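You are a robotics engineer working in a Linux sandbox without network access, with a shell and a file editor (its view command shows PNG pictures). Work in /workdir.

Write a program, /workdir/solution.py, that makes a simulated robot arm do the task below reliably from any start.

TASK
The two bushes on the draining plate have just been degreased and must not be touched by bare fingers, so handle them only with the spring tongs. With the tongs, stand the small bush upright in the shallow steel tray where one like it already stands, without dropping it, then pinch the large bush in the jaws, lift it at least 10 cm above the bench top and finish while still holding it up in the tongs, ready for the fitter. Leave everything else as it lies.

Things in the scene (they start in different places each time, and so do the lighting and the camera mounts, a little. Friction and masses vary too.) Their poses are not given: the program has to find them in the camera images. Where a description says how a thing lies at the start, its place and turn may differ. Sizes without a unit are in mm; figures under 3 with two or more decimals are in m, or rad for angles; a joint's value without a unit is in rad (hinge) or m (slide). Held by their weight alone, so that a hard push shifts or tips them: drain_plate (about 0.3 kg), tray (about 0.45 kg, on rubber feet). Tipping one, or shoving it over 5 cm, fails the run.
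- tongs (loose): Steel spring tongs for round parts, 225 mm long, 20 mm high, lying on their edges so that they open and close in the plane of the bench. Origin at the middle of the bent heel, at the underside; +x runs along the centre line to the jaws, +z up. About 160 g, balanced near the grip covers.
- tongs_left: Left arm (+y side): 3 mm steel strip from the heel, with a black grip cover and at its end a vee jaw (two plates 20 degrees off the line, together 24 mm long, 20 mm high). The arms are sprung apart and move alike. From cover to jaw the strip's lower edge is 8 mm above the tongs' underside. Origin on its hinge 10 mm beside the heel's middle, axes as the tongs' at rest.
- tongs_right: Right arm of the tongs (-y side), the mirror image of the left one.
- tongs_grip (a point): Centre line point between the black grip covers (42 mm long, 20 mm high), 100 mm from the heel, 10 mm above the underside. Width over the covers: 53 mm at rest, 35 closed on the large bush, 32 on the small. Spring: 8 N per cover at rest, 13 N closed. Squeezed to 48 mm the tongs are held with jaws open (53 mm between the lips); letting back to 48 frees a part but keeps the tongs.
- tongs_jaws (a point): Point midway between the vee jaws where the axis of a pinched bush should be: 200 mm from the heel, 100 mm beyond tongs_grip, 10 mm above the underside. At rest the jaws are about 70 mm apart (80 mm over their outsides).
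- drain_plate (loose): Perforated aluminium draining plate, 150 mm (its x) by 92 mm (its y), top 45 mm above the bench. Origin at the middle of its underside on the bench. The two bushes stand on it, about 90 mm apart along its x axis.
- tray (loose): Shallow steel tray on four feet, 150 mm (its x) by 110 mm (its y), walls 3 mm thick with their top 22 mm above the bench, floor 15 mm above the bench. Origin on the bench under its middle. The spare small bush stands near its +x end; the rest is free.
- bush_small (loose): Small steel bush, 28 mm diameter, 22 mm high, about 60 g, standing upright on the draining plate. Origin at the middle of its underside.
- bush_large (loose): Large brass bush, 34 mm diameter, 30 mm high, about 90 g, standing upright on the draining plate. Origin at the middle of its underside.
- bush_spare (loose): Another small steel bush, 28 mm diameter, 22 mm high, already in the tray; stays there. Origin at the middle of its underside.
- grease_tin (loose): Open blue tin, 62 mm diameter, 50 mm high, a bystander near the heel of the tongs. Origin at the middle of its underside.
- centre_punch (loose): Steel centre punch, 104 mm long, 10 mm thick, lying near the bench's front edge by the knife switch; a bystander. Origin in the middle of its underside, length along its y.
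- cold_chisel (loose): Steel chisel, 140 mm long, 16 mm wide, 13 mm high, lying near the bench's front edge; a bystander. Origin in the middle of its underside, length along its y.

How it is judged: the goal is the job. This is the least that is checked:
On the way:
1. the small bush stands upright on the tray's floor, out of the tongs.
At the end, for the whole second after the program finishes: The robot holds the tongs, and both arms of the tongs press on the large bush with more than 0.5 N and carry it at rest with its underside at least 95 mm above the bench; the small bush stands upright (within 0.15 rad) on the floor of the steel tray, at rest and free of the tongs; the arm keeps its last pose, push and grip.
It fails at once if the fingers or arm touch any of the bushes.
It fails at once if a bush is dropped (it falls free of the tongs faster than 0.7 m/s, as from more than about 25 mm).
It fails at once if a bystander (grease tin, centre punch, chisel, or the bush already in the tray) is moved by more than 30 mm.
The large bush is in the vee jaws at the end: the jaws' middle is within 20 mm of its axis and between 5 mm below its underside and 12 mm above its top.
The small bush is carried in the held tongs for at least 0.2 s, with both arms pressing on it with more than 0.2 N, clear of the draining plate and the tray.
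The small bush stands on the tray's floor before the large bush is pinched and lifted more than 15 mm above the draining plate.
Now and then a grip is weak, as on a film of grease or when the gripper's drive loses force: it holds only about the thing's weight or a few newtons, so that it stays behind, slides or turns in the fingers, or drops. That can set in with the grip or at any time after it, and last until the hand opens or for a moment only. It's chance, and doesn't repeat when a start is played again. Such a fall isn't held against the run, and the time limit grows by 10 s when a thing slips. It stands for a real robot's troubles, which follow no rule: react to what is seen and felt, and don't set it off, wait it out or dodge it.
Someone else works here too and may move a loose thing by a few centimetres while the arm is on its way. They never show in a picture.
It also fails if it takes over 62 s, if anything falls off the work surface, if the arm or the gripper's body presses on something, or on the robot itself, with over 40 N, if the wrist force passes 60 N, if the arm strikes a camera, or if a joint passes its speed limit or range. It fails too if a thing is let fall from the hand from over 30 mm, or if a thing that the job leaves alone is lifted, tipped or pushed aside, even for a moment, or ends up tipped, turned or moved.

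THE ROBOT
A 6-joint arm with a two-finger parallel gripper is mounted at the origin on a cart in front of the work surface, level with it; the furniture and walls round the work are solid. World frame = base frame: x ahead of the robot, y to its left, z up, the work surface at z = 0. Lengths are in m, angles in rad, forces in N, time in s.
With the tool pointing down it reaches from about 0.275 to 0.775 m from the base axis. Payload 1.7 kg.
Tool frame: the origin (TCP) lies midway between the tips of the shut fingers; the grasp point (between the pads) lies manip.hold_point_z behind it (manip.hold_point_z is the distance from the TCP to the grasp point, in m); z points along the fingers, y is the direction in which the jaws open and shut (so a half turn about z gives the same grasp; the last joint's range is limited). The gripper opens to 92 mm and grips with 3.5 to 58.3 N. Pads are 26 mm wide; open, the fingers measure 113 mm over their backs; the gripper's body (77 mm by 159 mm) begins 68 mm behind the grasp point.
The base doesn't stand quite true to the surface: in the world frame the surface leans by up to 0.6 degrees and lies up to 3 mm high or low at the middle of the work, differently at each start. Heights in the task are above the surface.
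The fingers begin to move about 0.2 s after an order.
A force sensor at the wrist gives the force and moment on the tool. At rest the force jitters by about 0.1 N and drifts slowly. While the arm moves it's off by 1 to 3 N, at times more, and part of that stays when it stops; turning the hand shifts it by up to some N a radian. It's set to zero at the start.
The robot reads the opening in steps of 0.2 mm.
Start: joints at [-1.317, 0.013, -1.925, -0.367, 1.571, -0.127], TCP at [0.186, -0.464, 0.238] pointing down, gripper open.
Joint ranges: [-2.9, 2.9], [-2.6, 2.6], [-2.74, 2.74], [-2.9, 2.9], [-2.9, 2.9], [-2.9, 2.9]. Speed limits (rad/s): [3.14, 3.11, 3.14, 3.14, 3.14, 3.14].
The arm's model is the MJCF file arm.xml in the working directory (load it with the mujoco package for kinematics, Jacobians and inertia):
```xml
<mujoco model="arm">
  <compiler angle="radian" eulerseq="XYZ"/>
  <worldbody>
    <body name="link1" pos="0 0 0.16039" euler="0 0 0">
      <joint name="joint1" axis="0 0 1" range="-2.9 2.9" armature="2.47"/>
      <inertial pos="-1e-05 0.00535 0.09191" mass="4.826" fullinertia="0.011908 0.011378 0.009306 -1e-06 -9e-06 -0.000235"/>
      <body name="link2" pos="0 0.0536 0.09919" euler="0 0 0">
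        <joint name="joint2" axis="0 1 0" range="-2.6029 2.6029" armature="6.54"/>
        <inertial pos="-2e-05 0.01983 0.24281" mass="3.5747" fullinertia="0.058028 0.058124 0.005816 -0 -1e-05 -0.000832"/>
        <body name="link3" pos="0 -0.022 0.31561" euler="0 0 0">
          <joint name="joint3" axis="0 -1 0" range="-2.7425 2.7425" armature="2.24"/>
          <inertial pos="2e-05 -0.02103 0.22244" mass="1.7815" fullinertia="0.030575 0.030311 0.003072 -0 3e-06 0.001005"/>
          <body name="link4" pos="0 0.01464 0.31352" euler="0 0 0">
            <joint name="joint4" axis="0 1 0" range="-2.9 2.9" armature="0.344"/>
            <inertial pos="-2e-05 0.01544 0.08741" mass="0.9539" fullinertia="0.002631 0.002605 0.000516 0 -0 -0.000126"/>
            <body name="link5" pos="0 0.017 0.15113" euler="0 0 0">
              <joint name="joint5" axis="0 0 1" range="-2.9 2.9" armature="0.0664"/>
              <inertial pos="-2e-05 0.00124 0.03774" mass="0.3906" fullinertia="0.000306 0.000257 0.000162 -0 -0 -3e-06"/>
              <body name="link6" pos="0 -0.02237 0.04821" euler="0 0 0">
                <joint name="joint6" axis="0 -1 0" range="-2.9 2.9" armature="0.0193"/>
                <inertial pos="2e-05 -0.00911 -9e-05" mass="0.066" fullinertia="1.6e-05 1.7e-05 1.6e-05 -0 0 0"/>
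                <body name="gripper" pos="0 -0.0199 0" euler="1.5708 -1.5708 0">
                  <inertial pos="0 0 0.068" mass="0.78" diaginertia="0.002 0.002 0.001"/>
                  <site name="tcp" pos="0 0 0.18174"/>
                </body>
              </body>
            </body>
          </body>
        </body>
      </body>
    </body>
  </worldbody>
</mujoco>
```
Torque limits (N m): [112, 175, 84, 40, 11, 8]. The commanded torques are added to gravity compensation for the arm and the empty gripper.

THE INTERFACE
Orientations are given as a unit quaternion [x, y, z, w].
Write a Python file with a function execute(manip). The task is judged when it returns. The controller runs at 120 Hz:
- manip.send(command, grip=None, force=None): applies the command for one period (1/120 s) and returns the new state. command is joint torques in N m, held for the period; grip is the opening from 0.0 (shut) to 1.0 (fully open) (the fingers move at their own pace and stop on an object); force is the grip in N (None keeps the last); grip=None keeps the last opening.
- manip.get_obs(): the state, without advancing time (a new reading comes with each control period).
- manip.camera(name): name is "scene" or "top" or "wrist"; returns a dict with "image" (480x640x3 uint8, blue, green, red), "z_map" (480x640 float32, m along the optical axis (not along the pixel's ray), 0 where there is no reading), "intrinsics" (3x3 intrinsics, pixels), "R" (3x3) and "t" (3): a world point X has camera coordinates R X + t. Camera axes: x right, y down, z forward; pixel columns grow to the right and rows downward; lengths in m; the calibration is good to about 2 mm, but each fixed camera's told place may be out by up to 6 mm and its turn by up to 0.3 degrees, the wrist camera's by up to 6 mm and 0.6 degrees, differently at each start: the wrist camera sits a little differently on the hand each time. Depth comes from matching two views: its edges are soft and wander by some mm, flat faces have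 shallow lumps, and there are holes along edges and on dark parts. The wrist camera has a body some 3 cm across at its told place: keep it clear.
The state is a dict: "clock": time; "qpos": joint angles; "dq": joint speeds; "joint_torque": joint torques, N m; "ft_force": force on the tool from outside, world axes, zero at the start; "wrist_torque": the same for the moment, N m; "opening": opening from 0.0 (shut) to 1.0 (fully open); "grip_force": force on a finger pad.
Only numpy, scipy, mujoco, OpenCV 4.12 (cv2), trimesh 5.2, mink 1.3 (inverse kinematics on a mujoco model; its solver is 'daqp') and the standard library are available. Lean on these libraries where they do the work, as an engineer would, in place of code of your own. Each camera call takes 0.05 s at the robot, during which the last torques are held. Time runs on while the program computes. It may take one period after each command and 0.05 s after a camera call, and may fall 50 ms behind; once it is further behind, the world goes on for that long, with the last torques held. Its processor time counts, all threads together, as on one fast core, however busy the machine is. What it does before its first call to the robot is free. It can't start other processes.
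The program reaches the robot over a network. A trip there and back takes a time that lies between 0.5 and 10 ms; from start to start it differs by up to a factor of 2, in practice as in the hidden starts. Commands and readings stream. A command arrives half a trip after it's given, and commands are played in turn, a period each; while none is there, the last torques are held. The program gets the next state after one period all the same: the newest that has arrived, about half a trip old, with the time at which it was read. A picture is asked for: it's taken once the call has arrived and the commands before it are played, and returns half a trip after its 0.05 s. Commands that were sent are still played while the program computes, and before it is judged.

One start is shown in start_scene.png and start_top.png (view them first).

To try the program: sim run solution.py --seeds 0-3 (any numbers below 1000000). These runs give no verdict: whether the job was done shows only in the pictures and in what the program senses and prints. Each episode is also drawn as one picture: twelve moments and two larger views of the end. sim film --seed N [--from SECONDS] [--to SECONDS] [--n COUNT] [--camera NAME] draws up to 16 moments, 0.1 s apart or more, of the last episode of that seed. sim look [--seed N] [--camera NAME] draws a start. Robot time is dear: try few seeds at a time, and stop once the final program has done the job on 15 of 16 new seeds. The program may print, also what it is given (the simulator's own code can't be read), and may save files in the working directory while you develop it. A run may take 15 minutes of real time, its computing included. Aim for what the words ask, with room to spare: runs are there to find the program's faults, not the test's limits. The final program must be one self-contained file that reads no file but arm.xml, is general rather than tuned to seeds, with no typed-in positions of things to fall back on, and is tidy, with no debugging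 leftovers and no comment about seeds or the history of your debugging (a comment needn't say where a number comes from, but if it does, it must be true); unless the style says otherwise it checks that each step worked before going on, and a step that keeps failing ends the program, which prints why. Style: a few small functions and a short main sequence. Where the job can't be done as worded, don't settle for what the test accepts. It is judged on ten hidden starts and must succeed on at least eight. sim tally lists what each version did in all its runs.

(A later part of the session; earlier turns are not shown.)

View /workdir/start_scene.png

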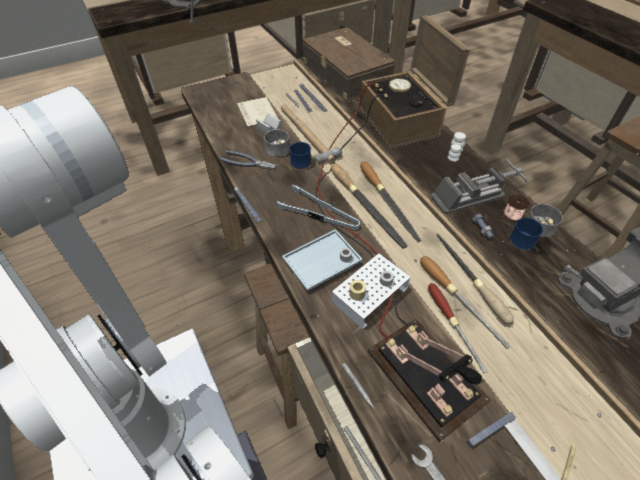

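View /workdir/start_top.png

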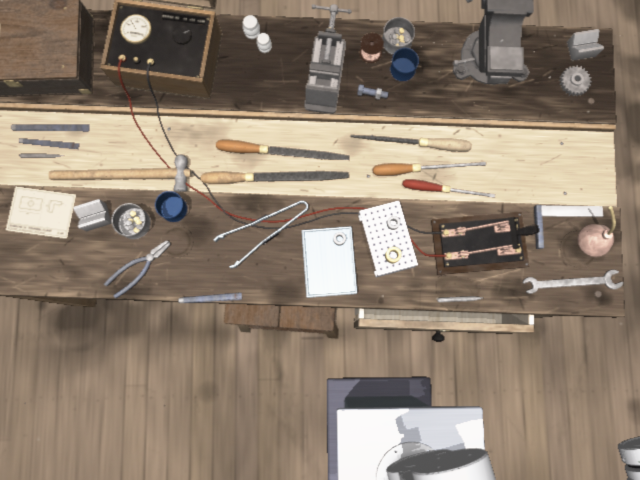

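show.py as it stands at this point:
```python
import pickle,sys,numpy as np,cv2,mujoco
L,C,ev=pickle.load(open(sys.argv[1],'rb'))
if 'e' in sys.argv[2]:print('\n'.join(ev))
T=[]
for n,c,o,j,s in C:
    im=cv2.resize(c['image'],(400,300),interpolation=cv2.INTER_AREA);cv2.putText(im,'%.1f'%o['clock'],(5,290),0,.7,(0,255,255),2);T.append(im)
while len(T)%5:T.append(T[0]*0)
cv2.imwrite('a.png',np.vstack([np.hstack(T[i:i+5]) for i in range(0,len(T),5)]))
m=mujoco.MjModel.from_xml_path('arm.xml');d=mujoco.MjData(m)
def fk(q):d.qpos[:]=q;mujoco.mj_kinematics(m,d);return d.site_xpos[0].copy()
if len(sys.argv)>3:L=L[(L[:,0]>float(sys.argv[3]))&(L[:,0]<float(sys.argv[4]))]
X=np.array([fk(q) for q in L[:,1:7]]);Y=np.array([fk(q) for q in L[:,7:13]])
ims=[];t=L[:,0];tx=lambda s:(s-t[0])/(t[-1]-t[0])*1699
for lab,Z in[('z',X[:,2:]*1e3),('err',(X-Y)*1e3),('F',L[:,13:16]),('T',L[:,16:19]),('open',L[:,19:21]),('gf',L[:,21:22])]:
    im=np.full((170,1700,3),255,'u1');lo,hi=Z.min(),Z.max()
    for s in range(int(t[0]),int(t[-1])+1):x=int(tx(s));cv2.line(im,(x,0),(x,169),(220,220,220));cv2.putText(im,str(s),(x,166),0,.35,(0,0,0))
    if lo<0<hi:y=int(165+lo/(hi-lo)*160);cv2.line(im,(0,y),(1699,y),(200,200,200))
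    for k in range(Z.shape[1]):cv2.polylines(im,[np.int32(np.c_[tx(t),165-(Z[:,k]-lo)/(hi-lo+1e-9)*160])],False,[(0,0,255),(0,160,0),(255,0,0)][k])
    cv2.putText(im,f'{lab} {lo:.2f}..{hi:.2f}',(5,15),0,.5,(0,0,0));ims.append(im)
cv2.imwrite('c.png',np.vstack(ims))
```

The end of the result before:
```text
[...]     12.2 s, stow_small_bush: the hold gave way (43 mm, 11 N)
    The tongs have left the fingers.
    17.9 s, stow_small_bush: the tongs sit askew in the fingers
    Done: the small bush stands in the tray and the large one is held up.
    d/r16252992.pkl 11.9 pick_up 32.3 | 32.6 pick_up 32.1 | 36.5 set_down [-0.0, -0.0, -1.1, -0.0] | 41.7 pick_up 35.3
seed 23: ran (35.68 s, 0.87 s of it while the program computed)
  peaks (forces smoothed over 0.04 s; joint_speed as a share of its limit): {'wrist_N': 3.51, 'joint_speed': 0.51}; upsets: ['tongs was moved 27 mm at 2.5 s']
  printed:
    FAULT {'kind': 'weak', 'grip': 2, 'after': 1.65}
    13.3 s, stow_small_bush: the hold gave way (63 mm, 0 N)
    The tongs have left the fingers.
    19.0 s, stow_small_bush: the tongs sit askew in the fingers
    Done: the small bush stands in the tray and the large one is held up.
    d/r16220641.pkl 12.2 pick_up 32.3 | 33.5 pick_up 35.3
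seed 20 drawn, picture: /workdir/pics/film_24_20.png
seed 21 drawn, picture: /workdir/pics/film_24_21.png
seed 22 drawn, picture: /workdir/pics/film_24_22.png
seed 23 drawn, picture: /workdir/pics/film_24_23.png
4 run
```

```bash
cd /workdir; python show.py d/r16235866.pkl e; cp a.png a1.png; cp c.png c1.png; python show.py d/r16220641.pkl e | sed -n '25,80p'; cp a.png a2.png;  python show.py d/r16252992.pkl n
```

View /workdir/a1.png

View /workdir/c1.png

View /workdir/a2.png

View /workdir/a.png

```text
0.3 match 0.78
0.3 match 0.73
0.3 match 0.75
0.3 survey ([547.0, 384.0, 4.0, 2146.8], [495.0, 15.0, 49.0, 0.0], [465.0, 185.0, 19.0, 0.0], [-1.3, 0.3, -2.1])
3.2 match 0.64
3.2 fit_tongs ([527.4, 404.2, -2.3, 2123.2], np.float64(0.008))
4.2 match 0.66
4.2 fit_tongs ([526.8, 405.6, -1.0, 2120.5], np.float64(0.002))
6.7 fit_tongs ([526.6, 405.5, 19.1, 2120.4], np.float64(0.009))
6.7 check_tongs [100.0, 0.3, -3.9, -1.3]
10.2 fit_tongs ([482.7, 83.8, 135.4, -1395.5], np.float64(0.008))
10.2 check_tongs [100.3, 0.1, -3.9, -1.2]
10.2 match 0.62
10.2 find_bush ('small', [517.5, 19.0, 47.1], [22.5, 4.0, 0.0])
10.2 match 0.63
10.2 find_bush ('large', [457.0, 27.5, 47.1], [-60.5, 8.5, 0.0])
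10.2 choose_jaws ([517.5, 19.0, 54.1, -2617.9], np.float64(-1.22))
11.4 fit_tongs ([604.2, 69.1, 88.1, -2617.1], np.float64(0.009))
11.4 check_tongs [100.5, 0.1, -4.0, -0.9]
11.4 match 0.83
11.4 find_bush ('small', [518.5, 17.5, 46.7], [1.0, -1.5, 0.0])
11.4 match 0.14
11.4 find_bush ('large', None, None)
11.4 match 0.2
11.4 find_bush ('large', None, None)
12.3 match 0.86
12.3 find_bush ('small', [519.0, 17.5, 46.7], [0.5, 0.0, 0.0])
13.8 match 0.76
13.8 find_bush ('small', [518.6, 18.4, 55.7], [0.5, 1.0, 0.0])
13.8 pick_up 32.3
16.0 match 0.62
16.0 match 0.87
16.0 find_bush ('small', [508.0, 190.0, 15.9], [45.0, -7.0, 0.0])
16.0 match 0.18
16.0 find_bush ('small', None, None)
16.0 choose_jaws ([439.2, 193.7, 22.9, -1396.1], np.float64(0.0))
18.6 set_down [0.0, 0.0, -1.4, 0.0]
19.1 match 0.82
19.1 find_bush ('small', [439.7, 194.2, 15.9], [0.5, 0.5, 0.0])
20.7 fit_tongs ([445.1, 96.4, 135.6, -1400.2], np.float64(0.009))
20.7 check_tongs [100.5, 0.0, -3.9, -4.1]
20.7 match 0.76
20.7 find_bush ('large', [457.0, 27.5, 47.1], [0.0, 0.0, 0.0])
20.7 match 0.17
20.7 find_bush ('small', None, None)
20.7 match 0.18
20.7 find_bush ('small', None, None)
20.7 choose_jaws ([457.0, 27.5, 54.1, -1396.8], np.float64(0.0))
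21.4 fit_tongs ([439.7, 125.8, 88.4, -1393.6], np.float64(0.012))
21.4 check_tongs [100.5, 0.2, -4.0, -1.6]
21.4 match 0.83
21.4 find_bush ('large', [457.0, 27.5, 46.7], [0.0, 0.0, 0.0])
21.4 match 0.14
21.4 find_bush ('small', None, None)
21.4 match 0.22
21.4 find_bush ('small', None, None)
22.3 match 0.84
22.3 find_bush ('large', [456.5, 28.0, 46.7], [-0.5, 0.5, 0.0])
23.8 match 0.79
23.8 find_bush ('large', [455.9, 27.9, 56.0], [-0.5, 0.5, 0.0])
23.8 pick_up 35.4
30.5 match 0.62
30.5 fit_tongs ([527.4, 405.3, -2.3, 2115.3], np.float64(0.009))
31.5 match 0.71
31.5 fit_tongs ([526.7, 407.3, -1.1, 2116.9], np.float64(0.001))
34.0 fit_tongs ([526.2, 407.3, 19.1, 2112.5], np.float64(0.009))
34.0 check_tongs [100.2, 0.1, -4.0, -5.1]
37.5 fit_tongs ([464.1, 100.0, 135.5, -1389.9], np.float64(0.01))
37.5 check_tongs [100.2, 0.2, -4.0, 1.2]
37.5 match 0.81
37.5 find_bush ('large', [464.0, 33.0, 46.9], [7.0, 5.5, 0.0])
37.5 match 0.16
37.5 find_bush ('small', None, None)
37.5 match 0.17
37.5 find_bush ('small', None, None)
37.5 choose_jaws ([464.0, 33.0, 53.9, -1396.8], np.float64(0.0))
38.2 fit_tongs ([446.9, 131.3, 88.3, -1397.5], np.float64(0.01))
38.2 check_tongs [100.3, 0.2, -3.9, 0.4]
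38.2 match 0.84
38.2 find_bush ('large', [464.0, 33.0, 46.7], [0.0, 0.0, 0.0])
38.2 match 0.15
38.2 find_bush ('small', None, None)
38.2 match 0.21
38.2 find_bush ('small', None, None)
39.0 match 0.84
39.0 find_bush ('large', [464.0, 33.0, 46.7], [0.0, 0.0, 0.0])
40.6 match 0.8
40.6 find_bush ('large', [463.6, 33.5, 56.0], [0.0, 0.5, 0.0])
40.6 pick_up 35.4
41.3 match 0.79
41.3 find_bush ('large', [464.0, 33.6, 119.5], [0.0, 0.5, 0.0])
9.8 find_bush ('large', None, None)
10.7 match 0.87
10.7 find_bush ('small', [436.0, 27.0, 49.5], [0.0, 0.0, 0.0])
12.2 match 0.7
12.2 find_bush ('small', [435.2, 28.0, 59.0], [-0.5, 1.0, 0.0])
12.2 pick_up 32.3
15.6 match 0.55
15.6 fit_tongs ([447.7, 280.3, 12.9, 4748.3], np.float64(0.148))
16.5 match 0.71
16.5 fit_tongs ([448.6, 279.4, 13.4, 4742.7], np.float64(0.143))
19.0 fit_tongs ([448.6, 279.0, 33.9, -1538.0], np.float64(0.133))
19.0 check_tongs RAISED the tongs sit askew in the fingers
24.2 match 0.62
24.2 fit_tongs ([552.3, 434.3, 1.5, 4883.3], np.float64(0.021))
25.1 match 0.77
25.1 fit_tongs ([553.0, 432.8, 2.1, 4880.8], np.float64(0.016))
27.6 fit_tongs ([553.0, 432.8, 22.3, -1400.8], np.float64(0.005))
27.6 check_tongs [100.0, -0.0, -2.9, 1.8]
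29.3 fit_tongs ([453.1, 259.3, 137.7, -1547.7], np.float64(0.004))
29.3 check_tongs [100.0, -0.2, -2.8, -3.7]
29.3 match 0.69
29.3 match 0.79
29.3 find_bush ('small', [521.0, 202.0, 19.7], [46.0, 4.0, 0.0])
29.3 match 0.75
29.3 find_bush ('small', [457.5, 184.5, 19.7], [-17.5, -13.5, 0.0])
30.4 fit_tongs ([477.3, 79.6, 137.5, -1540.4], np.float64(0.006))
30.4 check_tongs [99.8, -0.1, -2.7, -1.1]
30.4 match 0.65
30.4 find_bush ('large', [500.5, 10.0, 50.2], [1.0, 0.0, 0.0])
30.4 match 0.15
30.4 find_bush ('small', None, None)
30.4 match 0.16
30.4 find_bush ('small', None, None)
30.4 choose_jaws ([500.5, 10.0, 57.2, -1542.7], np.float64(0.0))
31.1 fit_tongs ([498.1, 109.9, 90.0, -1542.5], np.float64(0.007))
31.1 check_tongs [99.8, -0.1, -2.7, -1.6]
31.1 match 0.84
31.1 find_bush ('large', [500.0, 10.5, 49.8], [-0.5, 0.5, 0.0])
31.1 match 0.14
31.1 find_bush ('small', None, None)
31.1 match 0.15
31.1 find_bush ('small', None, None)
31.9 match 0.86
31.9 find_bush ('large', [499.5, 10.5, 49.8], [-0.5, 0.0, 0.0])
33.5 match 0.81
33.5 find_bush ('large', [499.4, 11.0, 59.0], [0.0, 0.5, 0.0])
33.5 pick_up 35.3
34.2 match 0.78
34.2 find_bush ('large', [499.9, 10.5, 123.1], [0.0, 0.0, 0.0])
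```

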